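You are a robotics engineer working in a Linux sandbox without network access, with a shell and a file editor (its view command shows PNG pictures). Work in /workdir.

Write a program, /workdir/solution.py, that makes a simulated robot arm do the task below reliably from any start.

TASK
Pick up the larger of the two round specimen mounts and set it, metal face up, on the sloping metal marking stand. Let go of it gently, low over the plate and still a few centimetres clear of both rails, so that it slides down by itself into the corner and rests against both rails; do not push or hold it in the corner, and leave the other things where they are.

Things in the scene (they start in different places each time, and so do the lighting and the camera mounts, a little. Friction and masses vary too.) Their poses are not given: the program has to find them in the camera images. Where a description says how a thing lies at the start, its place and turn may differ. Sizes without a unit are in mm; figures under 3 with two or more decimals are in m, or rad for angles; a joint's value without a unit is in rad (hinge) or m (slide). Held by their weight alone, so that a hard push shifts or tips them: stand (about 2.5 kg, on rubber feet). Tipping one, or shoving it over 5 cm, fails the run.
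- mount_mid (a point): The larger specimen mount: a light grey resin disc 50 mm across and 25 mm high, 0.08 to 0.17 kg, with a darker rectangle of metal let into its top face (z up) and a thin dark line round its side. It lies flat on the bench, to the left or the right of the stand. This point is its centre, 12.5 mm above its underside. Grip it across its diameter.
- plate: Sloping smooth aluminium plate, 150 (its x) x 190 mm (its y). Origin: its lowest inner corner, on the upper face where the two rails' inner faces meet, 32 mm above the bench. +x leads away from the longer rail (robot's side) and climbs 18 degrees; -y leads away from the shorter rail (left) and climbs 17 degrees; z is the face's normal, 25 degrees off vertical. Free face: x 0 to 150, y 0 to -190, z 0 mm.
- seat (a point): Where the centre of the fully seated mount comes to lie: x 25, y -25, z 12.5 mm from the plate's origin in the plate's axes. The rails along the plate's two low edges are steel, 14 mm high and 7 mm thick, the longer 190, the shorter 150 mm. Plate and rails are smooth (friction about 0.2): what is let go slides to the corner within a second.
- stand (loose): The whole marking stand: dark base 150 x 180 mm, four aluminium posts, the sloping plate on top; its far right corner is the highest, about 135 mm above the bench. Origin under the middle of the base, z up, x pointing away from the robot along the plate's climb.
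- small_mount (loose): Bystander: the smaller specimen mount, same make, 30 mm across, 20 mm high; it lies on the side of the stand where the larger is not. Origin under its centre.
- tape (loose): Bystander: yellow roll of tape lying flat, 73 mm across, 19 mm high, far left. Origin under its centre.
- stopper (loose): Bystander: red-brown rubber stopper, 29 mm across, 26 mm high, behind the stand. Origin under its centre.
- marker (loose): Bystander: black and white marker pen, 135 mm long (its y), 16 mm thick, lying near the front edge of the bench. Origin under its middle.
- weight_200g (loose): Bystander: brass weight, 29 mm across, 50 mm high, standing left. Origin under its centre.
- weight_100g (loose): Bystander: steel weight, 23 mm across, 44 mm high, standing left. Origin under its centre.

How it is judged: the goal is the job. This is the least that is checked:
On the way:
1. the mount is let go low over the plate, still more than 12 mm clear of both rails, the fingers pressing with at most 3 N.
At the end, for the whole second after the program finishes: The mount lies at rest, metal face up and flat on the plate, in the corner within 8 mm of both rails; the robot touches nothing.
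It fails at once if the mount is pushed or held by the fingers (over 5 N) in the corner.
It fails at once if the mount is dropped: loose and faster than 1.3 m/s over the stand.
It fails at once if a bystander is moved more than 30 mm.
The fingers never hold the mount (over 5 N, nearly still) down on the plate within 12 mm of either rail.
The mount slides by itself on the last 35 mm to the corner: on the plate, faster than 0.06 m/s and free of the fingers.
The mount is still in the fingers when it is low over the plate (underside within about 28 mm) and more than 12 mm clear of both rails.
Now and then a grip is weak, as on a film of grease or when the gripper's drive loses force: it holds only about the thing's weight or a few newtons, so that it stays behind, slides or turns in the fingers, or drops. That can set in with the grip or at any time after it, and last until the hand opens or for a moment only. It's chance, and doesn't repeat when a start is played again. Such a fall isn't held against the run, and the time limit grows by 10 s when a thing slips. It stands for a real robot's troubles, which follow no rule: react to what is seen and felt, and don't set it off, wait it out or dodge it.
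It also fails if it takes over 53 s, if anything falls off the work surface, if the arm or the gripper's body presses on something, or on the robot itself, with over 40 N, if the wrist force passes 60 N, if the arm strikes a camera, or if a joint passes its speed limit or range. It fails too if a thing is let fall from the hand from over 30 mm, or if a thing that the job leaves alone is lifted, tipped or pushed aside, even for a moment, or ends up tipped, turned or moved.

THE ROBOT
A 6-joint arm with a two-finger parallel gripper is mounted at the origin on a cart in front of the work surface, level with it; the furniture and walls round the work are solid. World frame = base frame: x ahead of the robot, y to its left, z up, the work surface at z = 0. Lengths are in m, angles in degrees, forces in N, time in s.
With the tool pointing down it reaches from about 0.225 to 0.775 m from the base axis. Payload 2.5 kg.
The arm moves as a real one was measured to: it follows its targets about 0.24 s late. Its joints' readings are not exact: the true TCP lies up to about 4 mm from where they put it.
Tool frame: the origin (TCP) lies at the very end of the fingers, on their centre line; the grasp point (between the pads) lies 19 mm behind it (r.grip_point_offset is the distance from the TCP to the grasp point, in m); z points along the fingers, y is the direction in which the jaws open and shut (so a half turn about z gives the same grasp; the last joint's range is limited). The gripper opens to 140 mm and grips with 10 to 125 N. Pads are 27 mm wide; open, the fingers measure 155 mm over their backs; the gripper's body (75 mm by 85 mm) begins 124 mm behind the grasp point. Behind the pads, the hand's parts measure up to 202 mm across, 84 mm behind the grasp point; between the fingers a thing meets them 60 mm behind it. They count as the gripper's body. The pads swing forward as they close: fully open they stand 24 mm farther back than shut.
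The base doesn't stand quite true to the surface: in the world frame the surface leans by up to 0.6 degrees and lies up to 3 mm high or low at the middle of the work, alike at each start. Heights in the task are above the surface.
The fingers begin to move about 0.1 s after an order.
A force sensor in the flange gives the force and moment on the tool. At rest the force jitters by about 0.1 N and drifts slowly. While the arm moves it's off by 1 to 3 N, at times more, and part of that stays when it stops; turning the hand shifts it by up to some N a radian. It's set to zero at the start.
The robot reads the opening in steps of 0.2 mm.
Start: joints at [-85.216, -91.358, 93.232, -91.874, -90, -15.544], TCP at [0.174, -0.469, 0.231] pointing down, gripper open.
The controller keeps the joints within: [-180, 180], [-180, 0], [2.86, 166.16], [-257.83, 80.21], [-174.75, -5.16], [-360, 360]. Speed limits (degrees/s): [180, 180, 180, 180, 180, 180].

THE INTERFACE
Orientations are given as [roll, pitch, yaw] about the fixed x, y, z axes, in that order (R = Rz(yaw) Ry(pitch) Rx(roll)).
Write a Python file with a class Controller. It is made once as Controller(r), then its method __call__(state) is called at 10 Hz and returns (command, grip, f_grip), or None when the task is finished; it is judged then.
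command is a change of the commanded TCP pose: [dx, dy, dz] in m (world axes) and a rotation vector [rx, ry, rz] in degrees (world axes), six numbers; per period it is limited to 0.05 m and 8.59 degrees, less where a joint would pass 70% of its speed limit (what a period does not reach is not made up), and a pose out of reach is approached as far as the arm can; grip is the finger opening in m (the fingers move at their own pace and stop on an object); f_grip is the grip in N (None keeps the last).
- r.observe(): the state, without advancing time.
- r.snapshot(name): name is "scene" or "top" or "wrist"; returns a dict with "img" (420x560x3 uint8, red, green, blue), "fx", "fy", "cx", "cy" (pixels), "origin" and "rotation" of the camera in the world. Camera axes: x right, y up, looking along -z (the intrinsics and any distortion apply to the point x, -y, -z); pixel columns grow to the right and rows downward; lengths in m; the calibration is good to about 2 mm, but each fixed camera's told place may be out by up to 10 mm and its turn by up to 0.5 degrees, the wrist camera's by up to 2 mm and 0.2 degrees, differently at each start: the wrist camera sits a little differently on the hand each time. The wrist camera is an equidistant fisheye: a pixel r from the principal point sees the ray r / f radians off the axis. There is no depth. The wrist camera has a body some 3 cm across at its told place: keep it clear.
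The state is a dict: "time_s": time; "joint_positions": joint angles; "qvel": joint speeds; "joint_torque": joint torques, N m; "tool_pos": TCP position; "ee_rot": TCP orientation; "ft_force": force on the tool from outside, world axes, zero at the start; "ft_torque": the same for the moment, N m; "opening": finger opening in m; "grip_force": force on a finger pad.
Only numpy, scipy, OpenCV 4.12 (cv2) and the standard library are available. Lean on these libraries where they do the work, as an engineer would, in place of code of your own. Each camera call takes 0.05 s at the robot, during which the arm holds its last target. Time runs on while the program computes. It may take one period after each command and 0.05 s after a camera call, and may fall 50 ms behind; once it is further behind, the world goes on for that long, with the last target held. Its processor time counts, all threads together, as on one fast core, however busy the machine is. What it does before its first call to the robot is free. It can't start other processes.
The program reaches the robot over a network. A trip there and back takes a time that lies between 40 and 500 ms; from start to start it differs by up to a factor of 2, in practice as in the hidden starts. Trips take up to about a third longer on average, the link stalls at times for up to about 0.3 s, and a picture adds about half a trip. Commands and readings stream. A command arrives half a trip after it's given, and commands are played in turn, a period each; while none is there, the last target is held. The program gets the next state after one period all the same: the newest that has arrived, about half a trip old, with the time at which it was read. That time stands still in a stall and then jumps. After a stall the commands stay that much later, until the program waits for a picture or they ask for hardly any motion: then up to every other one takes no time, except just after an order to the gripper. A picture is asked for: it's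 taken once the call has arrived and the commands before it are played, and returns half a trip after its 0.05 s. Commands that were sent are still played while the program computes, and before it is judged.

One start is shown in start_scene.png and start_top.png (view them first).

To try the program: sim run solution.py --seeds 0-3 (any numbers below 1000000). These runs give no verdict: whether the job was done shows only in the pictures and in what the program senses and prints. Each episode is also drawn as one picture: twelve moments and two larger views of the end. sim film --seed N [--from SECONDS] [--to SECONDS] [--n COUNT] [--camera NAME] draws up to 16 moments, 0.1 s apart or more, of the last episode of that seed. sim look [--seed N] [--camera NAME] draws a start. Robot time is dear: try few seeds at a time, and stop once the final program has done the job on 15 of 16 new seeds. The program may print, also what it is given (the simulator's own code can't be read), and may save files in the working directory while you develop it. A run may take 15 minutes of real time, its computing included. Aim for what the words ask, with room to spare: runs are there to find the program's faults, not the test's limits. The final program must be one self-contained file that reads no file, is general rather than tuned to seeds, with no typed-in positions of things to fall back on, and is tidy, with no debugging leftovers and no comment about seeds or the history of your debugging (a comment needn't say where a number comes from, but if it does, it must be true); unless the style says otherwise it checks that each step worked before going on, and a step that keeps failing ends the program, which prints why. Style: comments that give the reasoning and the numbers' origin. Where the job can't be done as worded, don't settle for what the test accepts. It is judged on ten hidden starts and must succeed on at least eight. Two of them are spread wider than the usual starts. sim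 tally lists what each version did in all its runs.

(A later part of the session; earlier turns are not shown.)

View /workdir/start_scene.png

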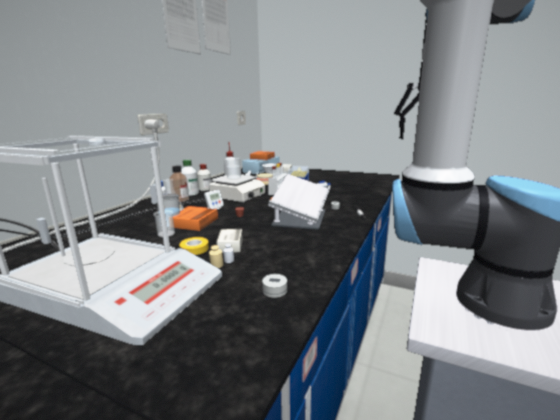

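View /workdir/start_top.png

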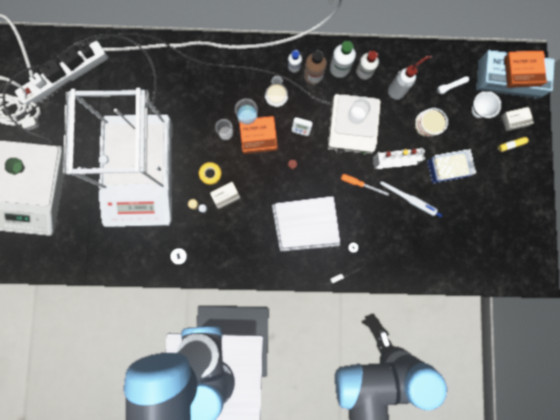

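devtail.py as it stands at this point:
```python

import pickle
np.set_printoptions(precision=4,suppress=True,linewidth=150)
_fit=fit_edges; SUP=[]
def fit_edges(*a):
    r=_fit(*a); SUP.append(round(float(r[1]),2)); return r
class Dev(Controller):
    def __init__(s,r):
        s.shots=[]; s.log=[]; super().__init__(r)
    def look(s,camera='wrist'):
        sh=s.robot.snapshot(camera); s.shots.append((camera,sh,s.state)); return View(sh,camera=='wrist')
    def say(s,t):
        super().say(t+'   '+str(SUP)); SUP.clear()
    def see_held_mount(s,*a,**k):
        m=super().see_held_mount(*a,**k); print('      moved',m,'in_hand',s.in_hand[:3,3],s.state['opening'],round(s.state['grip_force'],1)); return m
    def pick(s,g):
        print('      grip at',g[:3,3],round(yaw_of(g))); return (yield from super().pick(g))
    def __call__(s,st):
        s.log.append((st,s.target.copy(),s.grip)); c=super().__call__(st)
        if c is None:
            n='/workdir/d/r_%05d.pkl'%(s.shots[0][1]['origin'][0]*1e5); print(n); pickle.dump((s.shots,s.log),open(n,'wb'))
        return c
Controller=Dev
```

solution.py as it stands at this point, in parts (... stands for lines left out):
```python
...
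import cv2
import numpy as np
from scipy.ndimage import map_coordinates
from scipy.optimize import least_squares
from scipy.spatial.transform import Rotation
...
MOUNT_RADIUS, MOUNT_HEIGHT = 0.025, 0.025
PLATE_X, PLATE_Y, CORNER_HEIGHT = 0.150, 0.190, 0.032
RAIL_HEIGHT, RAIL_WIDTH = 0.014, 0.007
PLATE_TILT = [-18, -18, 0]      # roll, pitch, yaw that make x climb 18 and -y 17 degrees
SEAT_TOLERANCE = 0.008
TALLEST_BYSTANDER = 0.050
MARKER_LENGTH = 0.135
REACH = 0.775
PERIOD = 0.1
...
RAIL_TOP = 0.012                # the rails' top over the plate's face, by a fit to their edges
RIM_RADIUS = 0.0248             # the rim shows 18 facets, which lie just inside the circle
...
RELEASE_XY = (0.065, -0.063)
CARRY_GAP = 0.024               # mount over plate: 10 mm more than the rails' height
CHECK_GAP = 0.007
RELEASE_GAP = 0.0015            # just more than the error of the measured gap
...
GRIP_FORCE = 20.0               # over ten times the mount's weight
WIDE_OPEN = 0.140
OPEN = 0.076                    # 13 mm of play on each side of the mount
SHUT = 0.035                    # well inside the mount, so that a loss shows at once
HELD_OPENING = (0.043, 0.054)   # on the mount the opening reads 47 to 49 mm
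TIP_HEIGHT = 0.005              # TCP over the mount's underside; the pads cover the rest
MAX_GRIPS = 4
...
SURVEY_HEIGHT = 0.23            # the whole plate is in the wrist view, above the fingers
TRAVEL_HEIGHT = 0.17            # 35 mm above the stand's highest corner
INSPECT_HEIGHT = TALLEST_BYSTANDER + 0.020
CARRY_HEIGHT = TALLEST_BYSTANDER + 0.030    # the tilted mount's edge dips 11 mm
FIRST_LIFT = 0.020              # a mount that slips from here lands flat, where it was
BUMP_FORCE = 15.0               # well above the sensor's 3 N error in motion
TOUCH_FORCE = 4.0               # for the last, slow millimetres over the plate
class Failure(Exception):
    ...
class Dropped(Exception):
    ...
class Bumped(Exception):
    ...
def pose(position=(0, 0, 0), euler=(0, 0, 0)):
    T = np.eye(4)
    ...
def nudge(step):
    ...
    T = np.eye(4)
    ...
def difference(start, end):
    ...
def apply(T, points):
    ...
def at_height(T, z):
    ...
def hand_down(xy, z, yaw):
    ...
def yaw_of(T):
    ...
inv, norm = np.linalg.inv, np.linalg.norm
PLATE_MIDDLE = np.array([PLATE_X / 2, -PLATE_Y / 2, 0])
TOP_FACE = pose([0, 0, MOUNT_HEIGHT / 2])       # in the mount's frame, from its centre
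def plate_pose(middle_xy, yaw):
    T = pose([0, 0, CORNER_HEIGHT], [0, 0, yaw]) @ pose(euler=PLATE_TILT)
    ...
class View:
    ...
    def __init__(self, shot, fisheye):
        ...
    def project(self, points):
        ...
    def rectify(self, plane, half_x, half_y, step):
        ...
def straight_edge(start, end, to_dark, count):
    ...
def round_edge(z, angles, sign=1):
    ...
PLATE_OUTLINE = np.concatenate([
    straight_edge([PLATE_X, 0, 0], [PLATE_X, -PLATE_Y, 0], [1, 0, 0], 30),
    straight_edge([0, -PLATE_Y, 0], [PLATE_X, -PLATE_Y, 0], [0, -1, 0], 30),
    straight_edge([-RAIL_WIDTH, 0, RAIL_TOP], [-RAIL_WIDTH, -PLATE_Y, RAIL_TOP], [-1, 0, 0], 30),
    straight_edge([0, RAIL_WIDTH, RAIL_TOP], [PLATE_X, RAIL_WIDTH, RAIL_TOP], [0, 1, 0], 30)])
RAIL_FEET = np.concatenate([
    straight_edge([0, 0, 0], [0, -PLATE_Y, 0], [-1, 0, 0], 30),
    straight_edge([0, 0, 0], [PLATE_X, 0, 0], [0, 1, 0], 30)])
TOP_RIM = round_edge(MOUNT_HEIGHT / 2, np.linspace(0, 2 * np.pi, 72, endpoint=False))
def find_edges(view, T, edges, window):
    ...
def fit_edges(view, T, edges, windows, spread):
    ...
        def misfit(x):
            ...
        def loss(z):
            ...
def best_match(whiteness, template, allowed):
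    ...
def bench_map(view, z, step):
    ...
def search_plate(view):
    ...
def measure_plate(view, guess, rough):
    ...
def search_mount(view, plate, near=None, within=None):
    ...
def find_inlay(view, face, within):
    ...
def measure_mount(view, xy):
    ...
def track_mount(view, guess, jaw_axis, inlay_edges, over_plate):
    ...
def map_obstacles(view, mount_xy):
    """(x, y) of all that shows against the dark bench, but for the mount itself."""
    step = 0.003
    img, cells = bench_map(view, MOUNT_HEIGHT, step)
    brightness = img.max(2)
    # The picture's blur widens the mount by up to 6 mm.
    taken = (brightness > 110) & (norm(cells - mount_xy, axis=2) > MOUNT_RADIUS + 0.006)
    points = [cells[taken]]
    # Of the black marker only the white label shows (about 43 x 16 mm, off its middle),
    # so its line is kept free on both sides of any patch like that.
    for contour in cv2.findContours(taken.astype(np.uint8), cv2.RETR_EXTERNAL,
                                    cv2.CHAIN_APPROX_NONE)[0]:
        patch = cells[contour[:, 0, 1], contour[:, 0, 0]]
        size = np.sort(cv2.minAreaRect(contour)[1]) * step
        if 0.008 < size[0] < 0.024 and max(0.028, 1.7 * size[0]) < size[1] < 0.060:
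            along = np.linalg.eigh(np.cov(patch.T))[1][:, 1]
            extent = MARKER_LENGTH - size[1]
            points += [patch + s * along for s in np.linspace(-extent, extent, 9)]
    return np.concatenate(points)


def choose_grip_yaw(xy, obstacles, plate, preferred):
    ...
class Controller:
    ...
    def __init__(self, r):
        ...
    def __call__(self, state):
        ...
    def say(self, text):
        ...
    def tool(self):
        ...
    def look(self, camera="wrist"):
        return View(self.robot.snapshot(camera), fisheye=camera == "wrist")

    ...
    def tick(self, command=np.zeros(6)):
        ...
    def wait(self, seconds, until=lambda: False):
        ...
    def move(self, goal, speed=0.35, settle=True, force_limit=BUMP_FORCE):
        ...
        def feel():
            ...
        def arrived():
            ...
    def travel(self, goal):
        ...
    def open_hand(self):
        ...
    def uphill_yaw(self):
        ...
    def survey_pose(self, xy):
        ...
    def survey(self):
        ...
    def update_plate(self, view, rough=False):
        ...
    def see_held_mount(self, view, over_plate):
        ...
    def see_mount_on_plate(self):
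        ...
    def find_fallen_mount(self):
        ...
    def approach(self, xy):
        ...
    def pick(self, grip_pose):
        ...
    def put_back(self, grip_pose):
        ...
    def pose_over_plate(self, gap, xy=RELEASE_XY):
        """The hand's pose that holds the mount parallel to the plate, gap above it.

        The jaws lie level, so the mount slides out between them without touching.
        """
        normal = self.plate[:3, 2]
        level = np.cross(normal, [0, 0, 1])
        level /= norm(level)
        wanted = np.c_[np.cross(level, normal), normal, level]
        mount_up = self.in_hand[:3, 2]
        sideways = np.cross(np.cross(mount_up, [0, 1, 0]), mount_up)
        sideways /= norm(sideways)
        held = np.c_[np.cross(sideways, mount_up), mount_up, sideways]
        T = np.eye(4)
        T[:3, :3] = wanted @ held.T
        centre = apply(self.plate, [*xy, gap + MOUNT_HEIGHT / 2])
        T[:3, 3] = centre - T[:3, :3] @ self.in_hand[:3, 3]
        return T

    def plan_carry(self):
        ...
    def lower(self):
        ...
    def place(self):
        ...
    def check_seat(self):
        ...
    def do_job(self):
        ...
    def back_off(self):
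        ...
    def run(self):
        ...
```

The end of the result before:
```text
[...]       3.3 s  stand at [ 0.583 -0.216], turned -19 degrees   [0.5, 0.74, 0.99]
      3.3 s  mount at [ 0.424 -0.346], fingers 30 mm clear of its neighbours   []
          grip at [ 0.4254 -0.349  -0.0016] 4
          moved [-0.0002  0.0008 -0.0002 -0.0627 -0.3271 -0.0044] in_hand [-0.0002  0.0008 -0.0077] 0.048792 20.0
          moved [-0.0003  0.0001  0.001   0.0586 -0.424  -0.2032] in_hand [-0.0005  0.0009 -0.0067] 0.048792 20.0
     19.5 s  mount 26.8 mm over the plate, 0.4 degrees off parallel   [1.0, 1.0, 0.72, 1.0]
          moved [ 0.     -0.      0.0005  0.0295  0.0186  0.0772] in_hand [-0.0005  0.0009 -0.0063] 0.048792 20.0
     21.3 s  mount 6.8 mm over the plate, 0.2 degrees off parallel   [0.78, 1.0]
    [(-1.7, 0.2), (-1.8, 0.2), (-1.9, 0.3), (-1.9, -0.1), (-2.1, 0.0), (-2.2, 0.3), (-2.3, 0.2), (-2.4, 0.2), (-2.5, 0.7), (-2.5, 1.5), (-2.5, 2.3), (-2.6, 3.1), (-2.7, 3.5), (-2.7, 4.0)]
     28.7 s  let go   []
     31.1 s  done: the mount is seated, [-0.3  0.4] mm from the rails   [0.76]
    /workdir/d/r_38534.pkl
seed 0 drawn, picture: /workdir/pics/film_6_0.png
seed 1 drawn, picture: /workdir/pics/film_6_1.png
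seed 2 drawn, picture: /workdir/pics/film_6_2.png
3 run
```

```bash
cd /workdir; python3 - <<'E'
s=open('solution.py').read()
s=s.replace("""        return View(self.robot.snapshot(camera), fisheye=camera == "wrist")
""","""        shot = self.robot.snapshot(camera)
        self.state = self.robot.observe()       # the arm settles further during the call
        return View(shot, fisheye=camera == "wrist")
""")
open('solution.py','w').write(s)
s=open('devtail.py').read()
s=s.replace("s.shots.append(","s.state=s.robot.observe(); s.shots.append(")
open('devtail.py','w').write(s)
E
cat > off4.py <<'E'
from solution import *
import pickle,sys
np.set_printoptions(precision=2,suppress=True,linewidth=220)
p0=pickle.load(open('d/p0.pkl','rb')); C=inv(pose(p0['st']['tool_pos'],p0['st']['ee_rot']))@View(p0['wrist'],True).pose
ims=[]
for f in ('40096','39585','38534'):
    shots,log=pickle.load(open(f'd/r_{f}.pkl','rb')); V=[View(s[1],s[0]=='wrist') for s in shots]; T=[v.pose@inv(C) for v in V]
    pl=search_plate(V[0]); xy=search_mount(V[0],pl); pl=measure_plate(V[1],pl,True)
    m,ed=measure_mount(V[2],search_mount(V[2],pl,xy,.03)); ih=inv(pose([0,0,.02])@T[3]@pose([0,0,.02])); g=at_height(T[3],T[3][2,3]-.02); ih=inv(g)@m; print(f,ih[:3,3]*1000,[round(s[2]['time_s'],1) for s in shots])
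    for i in (3,4,5):
        mm=track_mount(V[i],T[i]@ih,T[i][:3,1],ed,i>3); ih=inv(T[i])@mm; print(ih[:3,3]*1000,ih[:3,2],(T[i][:3,3]-shots[i][2]['tool_pos'])*1000)
    ims.append(np.hstack([V[i].img[:,:,::-1] for i in (2,5,6)]))
cv2.imwrite('m.png',np.vstack(ims))
E
python3 off4.py
```

View /workdir/m.png

```text
40096 [ 0.09 -0.02 -7.69] [0.0, 2.9, 6.2, 10.7, 19.4, 21.2, 30.7]
[ 0.56  0.87 -8.24] [-0.01  0.01 -1.  ] [-0.01  0.01  0.34]
[-0.11  0.99 -7.43] [ 0.01  0.01 -1.  ] [ 0.02 -0.02  0.03]
[-0.05  0.96 -7.55] [ 0.01  0.01 -1.  ] [ 0.06 -0.12 -0.2 ]
39585 [ 0.01  0.11 -7.7 ] [0.0, 3.0, 6.4, 10.9, 16.4, 18.0, 25.2]
[ 0.07 -0.96 -7.47] [-0.01  0.   -1.  ] [-0.01  0.02  0.2 ]
[-0.27 -0.91 -7.71] [ 0.01 -0.   -1.  ] [ 0.17  0.45 -0.03]
[-0.26 -0.9  -7.73] [ 0.01 -0.   -1.  ] [ 0.18 -0.15 -0.36]
38534 [ 0.07  0.1  -7.68] [0.0, 3.3, 6.7, 11.5, 18.9, 20.8, 31.1]
[-0.18  0.86 -7.32] [ 0.01 -0.   -1.  ] [-0.02  0.02  0.4 ]
[-0.44  0.9  -6.62] [ 0.01  0.   -1.  ] [ 0.07 -0.03  0.12]
[-0.45  0.89 -6.59] [ 0.01  0.   -1.  ] [ 0.12 -0.17 -0.28]
```

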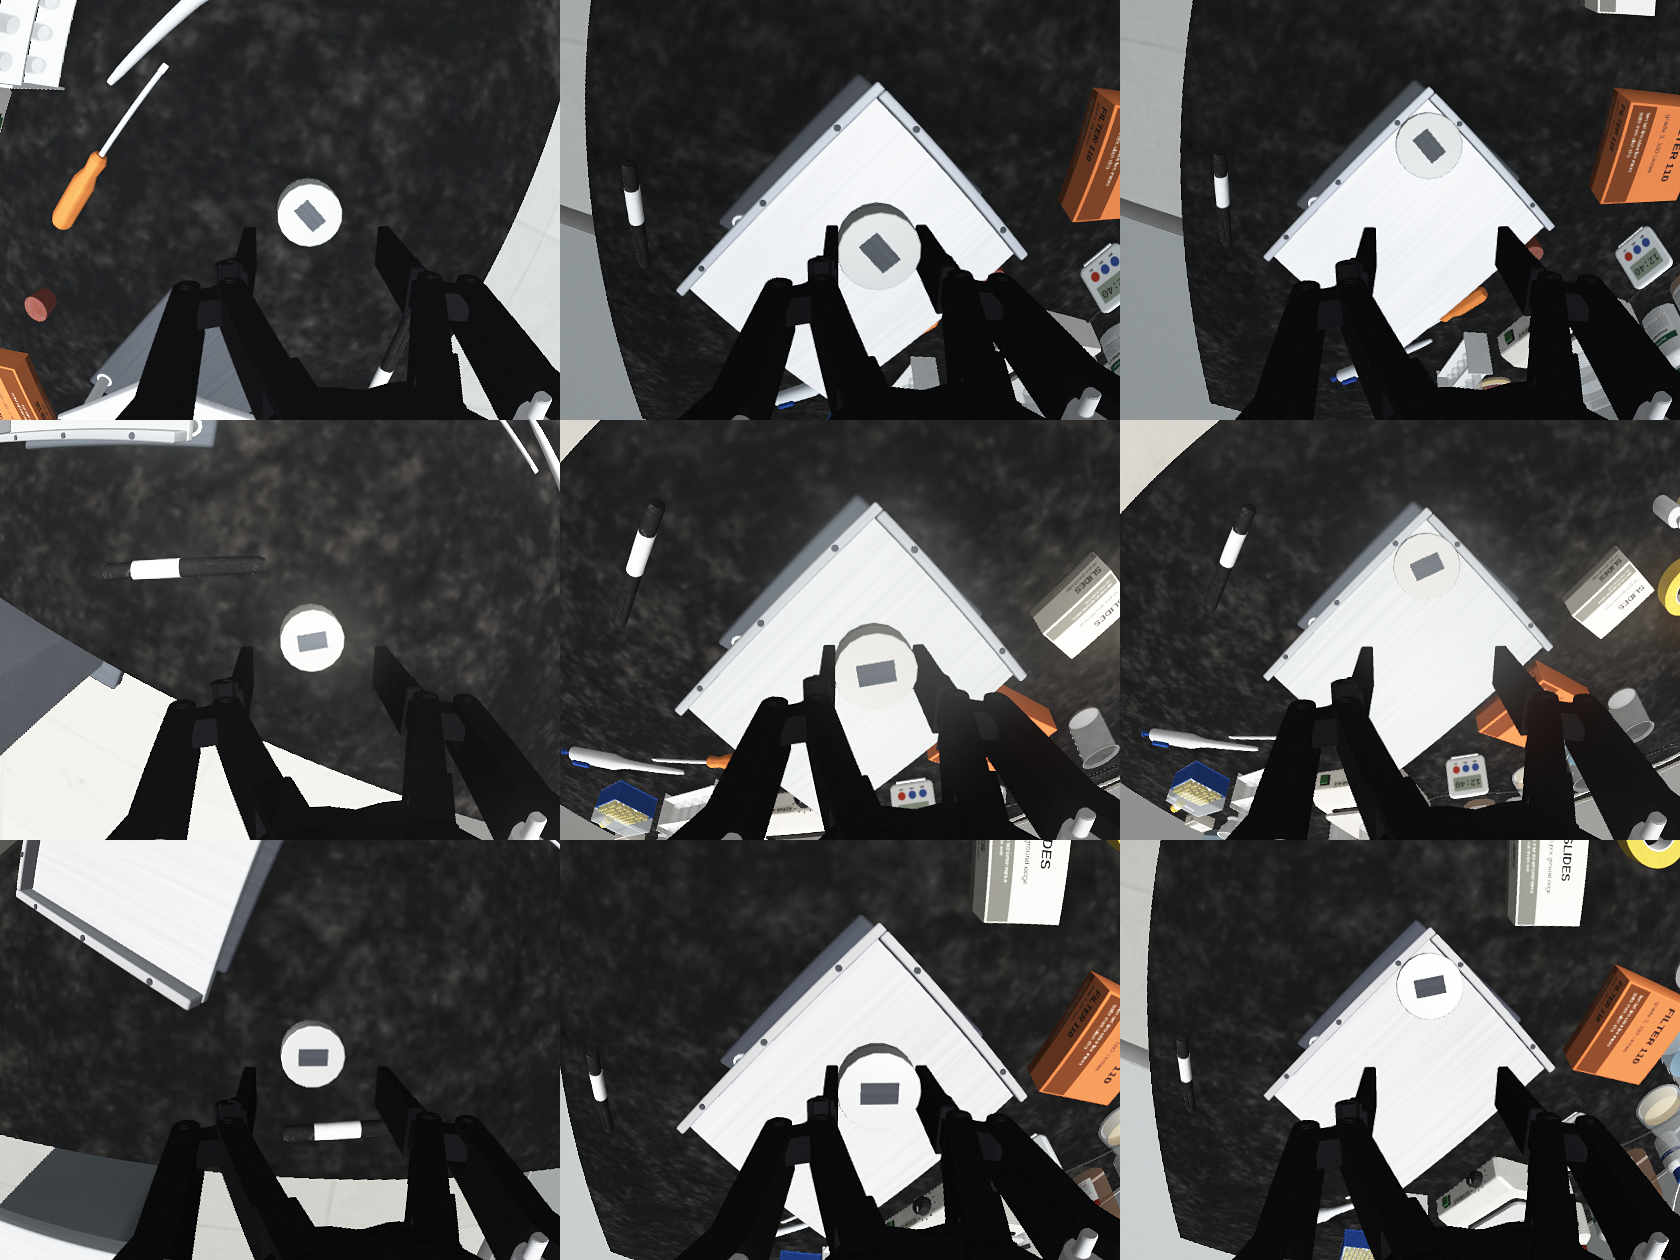

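```bash
cd /workdir; python3 - <<'E'
s=open('solution.py').read()
s=s.replace("level = np.cross(normal, [0, 0, 1])","level = np.cross([0, 0, 1], normal)")
s=s.replace("""    # The picture's blur widens the mount by up to 6 mm.
    taken = (brightness > 110) & (norm(cells - mount_xy, axis=2) > MOUNT_RADIUS + 0.006)
""","""    distance = norm(cells - mount_xy, axis=2)
    bench = np.percentile(brightness[distance < 0.15], 35)
    # The bench's mottling stays under 70 grey levels; blur widens the mount by up to 6 mm.
    taken = (brightness > bench + 70) & (distance > MOUNT_RADIUS + 0.006)
""")
open('solution.py','w').write(s)
E
cat solution.py devtail.py touch.py > dev.py; sim run dev.py --seeds 3-6
```

```text
seed 3: ran (28.92 s, 0.1 s of it while the program computed)
  peaks (forces smoothed over 0.04 s; joint_speed as a share of its limit): {'wrist_N': 7.91, 'joint_speed': 0.44}
  printed:
      3.1 s  stand at [ 0.46  -0.231], turned 4 degrees   [0.69, 0.97, 0.99]
      3.1 s  mount at [ 0.486 -0.415], fingers 26 mm clear of its neighbours   []
          grip at [ 0.4871 -0.4143  0.0009] -118
          moved [ 0.      0.0004 -0.0003  0.4107 -0.283  -0.4878] in_hand [ 0.      0.0004 -0.0078] 0.04864 20.2
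          moved [-0.0004  0.     -0.0005 -0.2942 -1.5223  0.1463] in_hand [-0.0004  0.0004 -0.0083] 0.04864 20.2
     17.6 s  mount 27.2 mm over the plate, 1.3 degrees off parallel   [1.0, 1.0, 0.76, 1.0]
          moved [ 0.     -0.     -0.0001  0.1342  0.0348  0.0754] in_hand [-0.0003  0.0004 -0.0084] 0.04864 20.2
     19.2 s  mount 7.3 mm over the plate, 0.2 degrees off parallel   [0.73, 1.0]
    [(-0.2, 0.2), (-0.3, 0.6), (-0.4, 0.5), (-0.5, 0.3), (-0.6, 0.5), (-0.7, 0.2), (-0.8, 0.5), (-0.8, 0.8), (-1.0, 0.5), (-1.0, 0.9), (-1.1, 2.1), (-1.2, 2.6), (-1.2, 3.2), (-1.3, 4.6)]
     24.9 s  let go   []
     27.5 s  done: the mount is seated, [0.1 0.5] mm from the rails   [0.81]
    /workdir/d/r_40018.pkl
seed 4: ran (34.83 s, 0.17 s of it while the program computed)
  peaks (forces smoothed over 0.04 s; joint_speed as a share of its limit): {'wrist_N': 18.64, 'joint_speed': 0.38}
  printed:
      3.4 s  stand at [ 0.459 -0.175], turned -19 degrees   [0.91, 0.97, 0.99]
      3.4 s  mount at [ 0.578 -0.341], fingers 30 mm clear of its neighbours   []
          grip at [ 0.5802 -0.3427  0.0003] -66
          moved [-0.0002  0.0004  0.006   0.1263 -0.395  -0.1643] in_hand [-0.0002  0.0004 -0.0015] 0.048184000000000005 27.1
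     11.3 s  the mount has slipped in the fingers   [1.0, 0.98]
     14.2 s  mount at [ 0.58  -0.343], fingers 30 mm clear of its neighbours   []
          grip at [ 0.5804 -0.3436  0.0002] -66
          moved [ 0.      0.0005  0.0009 -0.088  -0.2216  0.1944] in_hand [ 0.      0.0005 -0.0066] 0.048792 20.1
          moved [-0.0001 -0.     -0.001  -0.0575 -1.4251  0.1387] in_hand [-0.0001  0.0004 -0.0077] 0.048792 20.1
     23.9 s  mount 27.2 mm over the plate, 1.3 degrees off parallel   [1.0, 1.0, 0.76, 1.0]
          moved [-0.0001 -0.     -0.0001  0.0927 -0.1139  0.063 ] in_hand [-0.0002  0.0004 -0.0077] 0.048792 20.1
     25.5 s  mount 7.0 mm over the plate, 0.2 degrees off parallel   [0.71, 1.0]
    [(0.1, -0.1), (0.0, 0.3), (-0.1, -0.1), (-0.2, 0.0), (-0.3, -0.1), (-0.4, -0.1), (-0.5, -0.1), (-0.5, 0.5), (-0.6, 1.1), (-0.7, 1.6), (-0.7, 2.3), (-0.8, 3.2), (-0.9, 3.8), (-1.0, 5.2)]
     30.7 s  let go   []
     33.4 s  done: the mount is seated, [-0.   0.5] mm from the rails   [0.81]
    /workdir/d/r_39860.pkl
seed 5: ran (27.75 s, 0.17 s of it while the program computed)
  peaks (forces smoothed over 0.04 s; joint_speed as a share of its limit): {'wrist_N': 5.59, 'joint_speed': 0.23}
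  printed:
      3.6 s  stand at [ 0.551 -0.25 ], turned -10 degrees   [0.84, 0.97, 0.99]
      3.6 s  mount at [0.412 0.115], fingers 30 mm clear of its neighbours   []
          grip at [ 0.4094  0.1151 -0.0026] -57
          moved [-0.0001  0.001   0.0006  0.0113  0.0098 -0.2556] in_hand [-0.0001  0.001  -0.0069] 0.048792 20.0
          moved [-0.0002 -0.     -0.0008 -0.1623 -1.6216  0.1559] in_hand [-0.0003  0.001  -0.0077] 0.048792 20.0
     16.0 s  mount 26.5 mm over the plate, 1.5 degrees off parallel   [1.0, 1.0, 0.75, 1.0]
          moved [ 0.      0.     -0.      0.026   0.0071  0.0454] in_hand [-0.0003  0.001  -0.0077] 0.048792 20.0
     17.6 s  mount 7.0 mm over the plate, 0.1 degrees off parallel   [0.69, 0.98]
    [(-0.4, 0.5), (-0.5, 0.6), (-0.6, 0.0), (-0.7, 0.2), (-0.8, 0.1), (-0.9, 0.0), (-1.0, 0.1), (-1.1, 0.4), (-1.1, 0.7), (-1.2, 1.8), (-1.3, 2.0), (-1.4, 2.9), (-1.4, 3.2), (-1.5, 4.6)]
     23.5 s  let go   []
     26.3 s  done: the mount is seated, [0.  0.6] mm from the rails   [0.82]
    /workdir/d/r_37297.pkl
seed 6: ran (28.44 s, 0.1 s of it while the program computed)
  peaks (forces smoothed over 0.04 s; joint_speed as a share of its limit): {'wrist_N': 8.14, 'joint_speed': 0.27}
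  printed:
      3.7 s  stand at [ 0.514 -0.236], turned -6 degrees   [0.83, 0.97, 0.99]
      3.7 s  mount at [0.45  0.055], fingers 30 mm clear of its neighbours   []
          grip at [ 0.4522  0.0545 -0.0004] -18
          moved [ 0.0001  0.0011  0.0002  0.0363 -0.1004 -0.1915] in_hand [ 0.0001  0.0011 -0.0073] 0.04864 20.0
          moved [-0.0002  0.     -0.0008 -0.4696 -1.4991  0.0255] in_hand [-0.0001  0.0011 -0.0081] 0.04864 20.0
     15.8 s  mount 27.3 mm over the plate, 1.3 degrees off parallel   [1.0, 1.0, 0.77, 0.99]
          moved [-0.      0.      0.      0.003  -0.0484 -0.0134] in_hand [-0.0001  0.0011 -0.0081] 0.04864 20.0
     17.8 s  mount 6.9 mm over the plate, 0.1 degrees off parallel   [0.73, 0.99]
    [(-0.8, 0.2), (-0.9, -0.0), (-1.0, 0.3), (-1.1, -0.0), (-1.2, -0.1), (-1.3, 0.5), (-1.4, 0.2), (-1.5, 0.1), (-1.6, 0.9), (-1.6, 1.8), (-1.7, 2.4), (-1.8, 3.5), (-1.8, 3.9), (-1.9, 4.7)]
     24.2 s  let go   []
     27.0 s  done: the mount is seated, [0.1 0.5] mm from the rails   [0.83]
    /workdir/d/r_37909.pkl
seed 3 drawn, picture: /workdir/pics/film_10_3.png
seed 4 drawn, picture: /workdir/pics/film_10_4.png
seed 5 drawn, picture: /workdir/pics/film_10_5.png
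seed 6 drawn, picture: /workdir/pics/film_10_6.png
4 run
```

```bash
cd /workdir; cat > lg.py <<'E'
import pickle,sys,numpy as np
np.set_printoptions(precision=1,suppress=True,linewidth=220)
shots,log=pickle.load(open(sys.argv[1],'rb'))
for st,T,g in log:
    if float(sys.argv[2])<st['time_s']<float(sys.argv[3]): print('%.2f'%st['time_s'],st['tool_pos']*1000,T[:3,3]*1000,g,'%.1f %.1f'%(st['opening']*1000,st['grip_force']),st['ft_force'])
E
python3 lg.py d/r_39860.pkl 8 24
```

```text
8.10 [ 580.3 -342.8   39. ] [ 580.2 -342.7    9. ] 0.076 76.0 0.0 [ 0.1 -0.7 -0.3]
8.19 [ 580.3 -342.8   32.4] [ 580.2 -342.7    4.3] 0.076 76.0 0.0 [ 0.4 -0.7  0.1]
8.30 [ 580.3 -342.8   24.5] [ 580.2 -342.7    1.3] 0.076 76.0 0.0 [0.5 0.9 0.7]
8.40 [ 580.3 -342.8   17.6] [ 580.2 -342.7    0.3] 0.076 76.0 0.0 [-0.3  0.4 -0.4]
8.49 [ 580.2 -342.8   12. ] [ 580.2 -342.7    0.3] 0.076 76.0 0.0 [-0.1  0.9  0.3]
8.60 [ 580.2 -342.7    6.7] [ 580.2 -342.7    0.3] 0.076 76.0 0.0 [ 0.  -0.5 -0.7]
8.69 [ 580.2 -342.7    3.7] [ 580.2 -342.7    0.3] 0.076 76.0 0.0 [ 1.1  0.2 -0.2]
8.78 [ 580.2 -342.7    2. ] [ 580.2 -342.7    0.3] 0.076 76.0 0.0 [0.6 0.4 0.4]
8.90 [ 580.2 -342.7    0.9] [ 580.2 -342.7    0.3] 0.076 76.0 0.0 [0.6 0.1 0.3]
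8.98 [ 580.2 -342.7    0.6] [ 580.2 -342.7    0.3] 0.076 76.0 0.0 [ 0.2 -0.3 -0.1]
9.09 [ 580.2 -342.7    0.4] [ 580.2 -342.7    0.3] 0.035 76.0 0.0 [ 0.5 -0.2  0.4]
9.20 [ 580.2 -342.7    0.3] [ 580.2 -342.7    0.3] 0.035 76.0 0.0 [0.4 0.1 0.7]
9.30 [ 580.2 -342.7    0.3] [ 580.2 -342.7    0.3] 0.035 76.0 0.0 [ 0.3 -0.2  0.4]
9.40 [ 580.2 -342.8    0.3] [ 580.2 -342.7    0.3] 0.035 53.7 0.0 [ 0.4 -0.3  0.1]
9.49 [ 580.3 -342.8    0.5] [ 580.2 -342.7    0.3] 0.035 48.8 20.4 [0.5 0.  2.5]
9.60 [ 580.3 -342.8    0.5] [ 580.2 -342.7    0.3] 0.035 48.8 20.4 [ 0.4 -0.1  2. ]
9.70 [ 580.3 -342.8    0.5] [ 580.2 -342.7    0.3] 0.035 48.8 20.4 [0.4 0.  2.4]
9.80 [ 580.3 -342.8    0.5] [ 580.2 -342.7    1.3] 0.035 48.8 20.4 [0.3 0.  2.3]
9.89 [ 580.3 -342.8    0.5] [ 580.2 -342.7    4.1] 0.035 48.8 20.4 [ 0.3 -0.1  2.2]
10.00 [ 580.3 -342.8    0.5] [ 580.2 -342.7    8.1] 0.035 48.8 20.3 [ 0.4 -0.6  1.4]
10.10 [ 580.1 -342.7    0.6] [ 580.2 -342.7   12.5] 0.035 48.8 20.2 [ 0.5  0.2 -1.2]
10.19 [ 580.1 -342.6    1.7] [ 580.2 -342.7   16.5] 0.035 48.8 20.2 [ 0.2  0.4 -1.2]
10.28 [ 580.1 -342.7    3.5] [ 580.2 -342.7   19.3] 0.035 48.8 20.2 [-0.2  0.2 -1.5]
10.37 [ 580.1 -342.7    6.4] [ 580.2 -342.7   20.3] 0.035 48.8 20.2 [ 0.3  0.1 -1.9]
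10.47 [ 580.1 -342.7   10.1] [ 580.2 -342.7   20.3] 0.035 48.8 20.2 [ 0.3 -0.2 -1.2]
10.60 [ 580.2 -342.7   14.9] [ 580.2 -342.7   20.3] 0.035 48.8 20.2 [ 0.5 -0.2 -1.7]
10.68 [ 580.2 -342.7   17.1] [ 580.2 -342.7   20.3] 0.035 48.8 20.2 [-0. -0. -1.]
10.80 [ 580.2 -342.7   18.9] [ 580.2 -342.7   20.3] 0.035 48.8 20.2 [ 0.5 -0.5 -1.4]
10.89 [ 580.1 -342.7   19.6] [ 580.2 -342.7   20.3] 0.035 48.8 20.2 [ 0.1  0.2 -1. ]
10.98 [ 580.1 -342.7   19.9] [ 580.2 -342.7   20.3] 0.035 48.8 20.2 [ 0.6  0.4 -1.5]
11.43 [ 580.1 -342.7   20.2] [ 580.2 -342.7   20.3] 0.035 48.2 27.1 [ 0.3  0.2 -1.1]
11.53 [ 580.1 -342.7   20.1] [ 580.2 -342.7   20.3] 0.035 48.2 27.1 [ 0.1  0.5 -1.5]
11.63 [ 580.1 -342.7   20.2] [ 580.2 -342.7   20.1] 0.035 48.2 27.1 [ 0.   0.3 -1.3]
11.74 [ 580.1 -342.7   20.2] [ 580.2 -342.7   19.5] 0.035 48.2 27.1 [ 0.1  0.5 -1.1]
11.84 [ 580.1 -342.7   20.2] [ 580.2 -342.7   18.4] 0.035 48.2 27.1 [ 0.5  0.3 -1.1]
11.93 [ 580.1 -342.7   20.1] [ 580.2 -342.7   17.1] 0.035 48.2 27.1 [ 0.1  0.3 -0.8]
12.03 [ 580.1 -342.7   19.9] [ 580.2 -342.7   15.5] 0.035 48.2 27.1 [ 0.6 -0.  -1.2]
12.11 [ 580.1 -342.7   19.5] [ 580.2 -342.7   13.7] 0.035 48.2 27.1 [ 0.5  0.1 -1.3]
12.23 [ 580.1 -342.7   18.5] [ 580.2 -342.7   11.8] 0.035 48.2 27.1 [ 0.4  0.6 -1.5]
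12.32 [ 580.1 -342.7   17.4] [ 580.2 -342.7    9.9] 0.035 48.2 27.1 [ 0.6  0.4 -0.5]
12.44 [ 580.1 -342.7   15.7] [ 580.2 -342.7    8.1] 0.035 48.2 27.1 [ 0.   0.2 -1.2]
12.53 [ 580.1 -342.7   14.3] [ 580.2 -342.7    6.5] 0.035 48.2 27.1 [ 0.7 -0.2 -1.1]
12.64 [ 580.1 -342.7   12.2] [ 580.2 -342.7    5.1] 0.035 48.2 27.1 [ 0.1  0.3 -0.8]
12.74 [ 580.1 -342.7   10.4] [ 580.2 -342.7    4.1] 0.035 48.2 27.1 [ 0.1  0.  -1.2]
12.83 [ 580.1 -342.7    8.8] [ 580.2 -342.7    3.5] 0.035 48.2 27.1 [ 0.9 -0.1 -1.5]
12.94 [ 580.1 -342.7    7.1] [ 580.2 -342.7    3.3] 0.035 48.2 27.1 [-0.1 -0.3 -1.1]
13.04 [ 580.1 -342.7    5.7] [ 580.2 -342.7    3.3] 0.035 48.2 27.1 [ 0.6  0.  -1. ]
13.13 [ 580.4 -342.9    5.3] [ 580.2 -342.7    3.3] 0.035 48.2 28.0 [-1.8  1.2  9.7]
13.24 [ 580.7 -343.2    5.2] [ 580.2 -342.7    3.3] 0.076 48.2 28.3 [-2.7  2.5 15.3]
13.32 [ 580.8 -343.3    5.2] [ 580.2 -342.7    3.3] 0.076 48.2 28.5 [-3.1  2.8 17.7]
13.43 [ 580.9 -343.3    5.2] [ 580.2 -342.7    3.3] 0.076 48.2 28.6 [-3.1  3.6 18.4]
13.53 [ 580.3 -342.9    3.9] [ 580.2 -342.7    3.3] 0.076 64.3 0.0 [0.1 0.1 0.1]
13.63 [ 580.2 -342.8    3.4] [ 580.2 -342.7    3.3] 0.076 76.0 0.0 [0.5 0.1 0.3]
13.73 [ 580.2 -342.7    3.3] [ 580.2 -342.7    7.8] 0.076 76.0 0.0 [0.4 0.2 0.1]
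13.83 [ 580.2 -342.8    3.3] [ 580.2 -342.7   20. ] 0.076 76.0 0.0 [0.4 0.5 0.3]
13.93 [ 580.2 -342.7    3.3] [ 580.2 -342.7   36.6] 0.076 76.0 0.0 [0.4 0.5 0.2]
14.03 [ 580.1 -342.7    4.5] [ 580.2 -342.7   53.3] 0.076 76.0 0.0 [ 0.2  0.1 -0. ]
14.13 [ 580.1 -342.6    9.3] [ 580.2 -342.7   65.5] 0.076 76.0 0.0 [ 0.8  1.  -0.5]
14.23 [ 580.1 -342.7   18.8] [ 580.2 -342.7   70. ] 0.076 76.0 0.0 [-0.1 -0.1 -0.1]
14.34 [ 580.3 -342.9   33.2] [ 580.2 -342.7   70. ] 0.076 76.0 0.0 [-0.8 -0.6 -1.2]
14.43 [ 580.5 -343.    44.9] [ 580.2 -342.7   70. ] 0.076 76.0 0.0 [ 0.8 -1.   1.2]
14.54 [ 580.5 -343.    58. ] [ 580.2 -342.7   70. ] 0.076 76.0 0.0 [-0.3 -0.3  1. ]
14.63 [ 580.5 -343.    64.1] [ 580.2 -342.7   70. ] 0.076 76.0 0.0 [0.4 0.6 1. ]
14.73 [ 580.3 -342.9   67.4] [ 580.2 -342.7   70. ] 0.076 76.0 0.0 [ 0.4  0.3 -0.2]
14.84 [ 580.3 -342.8   68.9] [ 580.2 -342.7   70. ] 0.076 76.0 0.0 [0.5 0.1 0.3]
14.93 [ 580.2 -342.8   69.5] [ 580.2 -342.7   70. ] 0.076 76.0 0.0 [ 0.5  0.1 -0.2]
15.39 [ 580.2 -342.7   70. ] [ 580.2 -343.    67.5] 0.076 76.0 0.0 [ 0.8 -0.5 -0.1]
15.48 [ 580.2 -342.8   70. ] [ 580.3 -343.4   62.5] 0.076 76.0 0.0 [ 0.2 -0.5 -0.2]
15.57 [ 580.2 -342.8   69.9] [ 580.4 -343.6   60. ] 0.076 76.0 0.0 [ 0.5 -0.2 -0.1]
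15.69 [ 580.2 -342.9   68.8] [ 580.4 -343.6   59. ] 0.076 76.0 0.0 [-0.4  0.1  0.7]
15.79 [ 580.3 -343.1   66.2] [ 580.4 -343.6   56. ] 0.076 76.0 0.0 [-0.2 -0.   0.6]
15.89 [ 580.3 -343.3   63.3] [ 580.4 -343.6   51.2] 0.076 76.0 0.0 [ 0.6 -0.5 -0. ]
15.98 [ 580.4 -343.4   61.2] [ 580.4 -343.6   45.1] 0.076 76.0 0.0 [ 0.1 -0.1 -0.3]
16.07 [ 580.4 -343.5   59. ] [ 580.4 -343.6   37.9] 0.076 76.0 0.0 [-0.1 -0.5  0.3]
16.19 [ 580.4 -343.6   55.2] [ 580.4 -343.6   30.1] 0.076 76.0 0.0 [-0.4 -0.   0.1]
16.29 [ 580.4 -343.6   50.4] [ 580.4 -343.6   22.4] 0.076 76.0 0.0 [-0.6 -0.5  0.2]
16.39 [ 580.5 -343.6   44.6] [ 580.4 -343.6   15.2] 0.076 76.0 0.0 [0.5 0.3 0.5]
16.48 [ 580.5 -343.7   38.4] [ 580.4 -343.6    9. ] 0.076 76.0 0.0 [-0.3  0.3  1.3]
16.57 [ 580.5 -343.6   31.9] [ 580.4 -343.6    4.3] 0.076 76.0 0.0 [ 1.1 -1.4 -0.4]
16.68 [ 580.5 -343.6   24.5] [ 580.4 -343.6    1.3] 0.076 76.0 0.0 [ 1.2 -0.7  0.6]
16.77 [ 580.4 -343.6   18.3] [ 580.4 -343.6    0.2] 0.076 76.0 0.0 [0.2 0.  0.3]
16.89 [ 580.4 -343.6   11.4] [ 580.4 -343.6    0.2] 0.076 76.0 0.0 [0.  0.1 0.1]
16.97 [ 580.4 -343.6    7.7] [ 580.4 -343.6    0.2] 0.076 76.0 0.0 [0.1 0.2 0.4]
17.07 [ 580.4 -343.6    3.9] [ 580.4 -343.6    0.2] 0.076 76.0 0.0 [0.6 0.3 0.4]
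17.18 [ 580.4 -343.6    1.9] [ 580.4 -343.6    0.2] 0.076 76.0 0.0 [-0.1 -0.1  0.1]
17.29 [ 580.4 -343.6    0.9] [ 580.4 -343.6    0.2] 0.076 76.0 0.0 [ 0.3 -0.1  0.5]
17.37 [ 580.4 -343.6    0.6] [ 580.4 -343.6    0.2] 0.076 76.0 0.0 [0.4 0.2 0.1]
17.48 [ 580.4 -343.6    0.4] [ 580.4 -343.6    0.2] 0.035 76.0 0.0 [ 0.6 -0.   0.4]
17.59 [ 580.4 -343.6    0.3] [ 580.4 -343.6    0.2] 0.035 76.0 0.0 [0.6 0.3 0.2]
17.68 [ 580.4 -343.6    0.3] [ 580.4 -343.6    0.2] 0.035 76.0 0.0 [ 0.7 -0.1  0.4]
17.77 [ 580.4 -343.6    0.3] [ 580.4 -343.6    0.2] 0.035 57.8 0.0 [1.  0.2 0.3]
17.88 [ 580.5 -343.7    0.4] [ 580.4 -343.6    0.2] 0.035 48.8 20.3 [0.4 0.3 2.1]
17.99 [ 580.5 -343.6    0.4] [ 580.4 -343.6    0.2] 0.035 48.8 20.3 [0.9 0.5 2. ]
18.08 [ 580.5 -343.7    0.4] [ 580.4 -343.6    0.2] 0.035 48.8 20.3 [0.6 0.6 2.1]
18.19 [ 580.5 -343.7    0.4] [ 580.4 -343.6    1.2] 0.035 48.8 20.3 [0.5 0.5 2.1]
18.29 [ 580.5 -343.7    0.5] [ 580.4 -343.6    4. ] 0.035 48.8 20.3 [0.4 0.5 2. ]
18.36 [ 580.5 -343.7    0.4] [ 580.4 -343.6    8. ] 0.035 48.8 20.3 [0.6 0.3 1.8]
18.49 [ 580.3 -343.5    0.6] [ 580.4 -343.6   12.5] 0.035 48.8 20.1 [ 0.2  0.  -1.4]
18.57 [ 580.3 -343.5    1.3] [ 580.4 -343.6   16.5] 0.035 48.8 20.1 [-0.3 -0.2 -1.7]
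18.69 [ 580.3 -343.5    3.9] [ 580.4 -343.6   19.3] 0.035 48.8 20.1 [-0.3  0.3 -1.2]
18.79 [ 580.3 -343.5    7.2] [ 580.4 -343.6   20.2] 0.035 48.8 20.1 [-0.2  0.2 -1.6]
18.88 [ 580.3 -343.5   10.7] [ 580.4 -343.6   20.2] 0.035 48.8 20.1 [-0.1 -0.8 -1. ]
18.98 [ 580.3 -343.6   14. ] [ 580.4 -343.6   20.2] 0.035 48.8 20.1 [ 0.2 -0.2 -1.3]
19.07 [ 580.4 -343.6   16.9] [ 580.4 -343.6   20.2] 0.035 48.8 20.1 [ 0.3  0.4 -1.2]
19.18 [ 580.4 -343.6   18.7] [ 580.4 -343.6   20.2] 0.035 48.8 20.1 [ 0.3  0.6 -1.6]
19.28 [ 580.3 -343.5   19.5] [ 580.4 -343.6   20.2] 0.035 48.8 20.1 [ 0.3 -0.1 -1.7]
19.39 [ 580.3 -343.5   19.9] [ 580.4 -343.6   20.2] 0.035 48.8 20.1 [ 0.3  0.2 -1.1]
19.83 [ 580.3 -343.5   20.1] [ 580.4 -343.6   24.8] 0.035 48.8 20.1 [ 0.4  0.1 -1. ]
19.93 [ 580.3 -343.5   20.1] [ 580.4 -343.6   37.9] 0.035 48.8 20.1 [ 0.3  0.6 -1.6]
20.02 [ 580.3 -343.5   20.2] [ 580.4 -343.6   58.1] 0.035 48.8 20.1 [ 0.6  0.2 -2. ]
20.12 [ 580.2 -343.4   22.3] [ 580.4 -343.6   82.8] 0.035 48.8 20.1 [ 0.2  0.4 -2.5]
20.23 [ 580.2 -343.4   29.1] [ 580.4 -343.6  109. ] 0.035 48.8 20.1 [ 0.8  0.9 -1.8]
20.33 [ 580.3 -343.5   41.2] [ 580.4 -343.6  133.7] 0.035 48.8 20.1 [-0.1  0.2 -1.8]
20.43 [ 580.5 -343.7   57.4] [ 580.4 -343.6  153.8] 0.035 48.8 20.1 [ 1.5 -1.2 -2.4]
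20.52 [ 580.9 -344.    79.1] [ 580.4 -343.6  167. ] 0.035 48.8 20.1 [ 0.7 -0.5 -1.6]
20.63 [ 581.1 -344.2  104.6] [ 580.4 -343.6  171.5] 0.035 48.8 20.1 [-0.4 -0.1 -1. ]
20.72 [ 581.2 -344.3  123.6] [ 578.4 -340.2  171.5] 0.035 48.8 20.1 [ 0.  -1.3 -0.7]
20.82 [ 581.1 -344.2  144.5] [ 572.9 -330.6  171.5] 0.035 48.8 20.1 [ 0.3 -0.6 -0. ]
20.93 [ 580.9 -343.9  158.6] [ 564.9 -316.8  171.5] 0.035 48.8 20.1 [-0.2 -0.7 -0.8]
21.03 [ 579.8 -342.5  165.4] [ 556.  -301.5  171.5] 0.035 48.8 20.1 [-0.2 -1.  -0.4]
21.12 [ 577.5 -338.5  168.5] [ 548.  -287.7  171.5] 0.035 48.8 20.1 [ 0.2 -0.6 -0.9]
21.23 [ 573.1 -330.6  170.1] [ 542.5 -278.1  171.5] 0.035 48.8 20.1 [ 0.7 -0.8 -0.9]
21.33 [ 567.3 -319.5  170.7] [ 540.5 -274.7  171.5] 0.035 48.8 20.1 [-0.1 -0.2 -1.6]
21.43 [ 561.  -307.6  170.8] [ 539.6 -273.1  170.7] 0.035 48.8 20.1 [ 0.6  1.  -0.8]
21.52 [ 553.9 -295.   170.7] [ 536.9 -268.6  168.2] 0.035 48.8 20.1 [-0.5  1.6 -1.5]
21.63 [ 547.6 -284.6  170.8] [ 532.6 -261.1  164.2] 0.035 48.8 20.1 [-0.2  0.8 -1.4]
21.73 [ 543.6 -278.6  170.7] [ 526.9 -251.2  158.8] 0.035 48.8 20.1 [-0.8  0.9 -2.3]
21.83 [ 540.6 -274.1  169.9] [ 519.9 -239.2  152.3] 0.035 48.8 20.1 [-0.6  1.1 -1.4]
21.93 [ 537.4 -268.9  167.7] [ 512.1 -225.6  145. ] 0.035 48.8 20.1 [-0.1  0.1  0.2]
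22.02 [ 534.  -263.1  164.9] [ 503.7 -211.1  137.1] 0.035 48.8 20.1 [ 1.2  1.7 -0.3]
22.12 [ 528.4 -253.5  159.9] [ 495.1 -196.2  129.1] 0.035 48.8 20.1 [ 0.1  0.1 -1.3]
22.23 [ 522.2 -242.5  154. ] [ 486.7 -181.7  121.2] 0.035 48.8 20.1 [ 1.5  1.  -1.8]
22.32 [ 515.6 -231.   147.9] [ 478.8 -168.2  113.9] 0.035 48.8 20.1 [ 1.4 -0.1 -0.9]
22.43 [ 507.1 -216.2  139.9] [ 471.8 -156.1  107.4] 0.035 48.8 20.1 [ 0.9  0.9 -1.6]
22.52 [ 499.  -201.9  132.2] [ 466.1 -146.2  102. ] 0.035 48.8 20.1 [ 0.4  1.1 -1.6]
22.62 [ 490.8 -187.8  124.6] [ 461.8 -138.8   98. ] 0.035 48.8 20.1 [ 0.1  1.1 -0.2]
22.70 [ 484.9 -177.6  119.1] [ 459.1 -134.2   95.5] 0.035 48.8 20.1 [ 0.1  0.  -0.7]
22.83 [ 475.3 -161.2  110.2] [ 458.2 -132.6   94.7] 0.035 48.8 20.1 [-1.  -0.2 -1.2]
22.93 [ 469.3 -151.   104.7] [ 458.2 -132.6   94.7] 0.035 48.8 20.1 [-0.1  0.3 -1.8]
23.02 [ 465.  -143.7  100.7] [ 458.2 -132.6   94.7] 0.035 48.8 20.1 [ 0.5  1.6 -1. ]
23.13 [ 461.5 -137.9   97.5] [ 458.2 -132.6   94.7] 0.035 48.8 20.1 [-0.4  0.9 -1.2]
23.23 [ 459.9 -135.2   96.1] [ 458.2 -132.6   94.7] 0.035 48.8 20.1 [ 0.4  0.9 -0.6]
23.33 [ 458.8 -133.7   95.1] [ 458.2 -132.6   94.7] 0.035 48.8 20.1 [ 0.4  0.5 -1.2]
23.43 [ 458.5 -133.1   94.8] [ 458.2 -132.6   94.7] 0.035 48.8 20.1 [ 0.1  0.3 -1. ]
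23.88 [ 458.1 -132.6   94.5] [ 458.2 -132.6   94.7] 0.035 48.8 20.1 [ 0.2  0.3 -0.9]
23.98 [ 458.1 -132.6   94.5] [ 458.4 -133.1   93.8] 0.035 48.8 20.1 [-0.1  0.3 -1.2]
```

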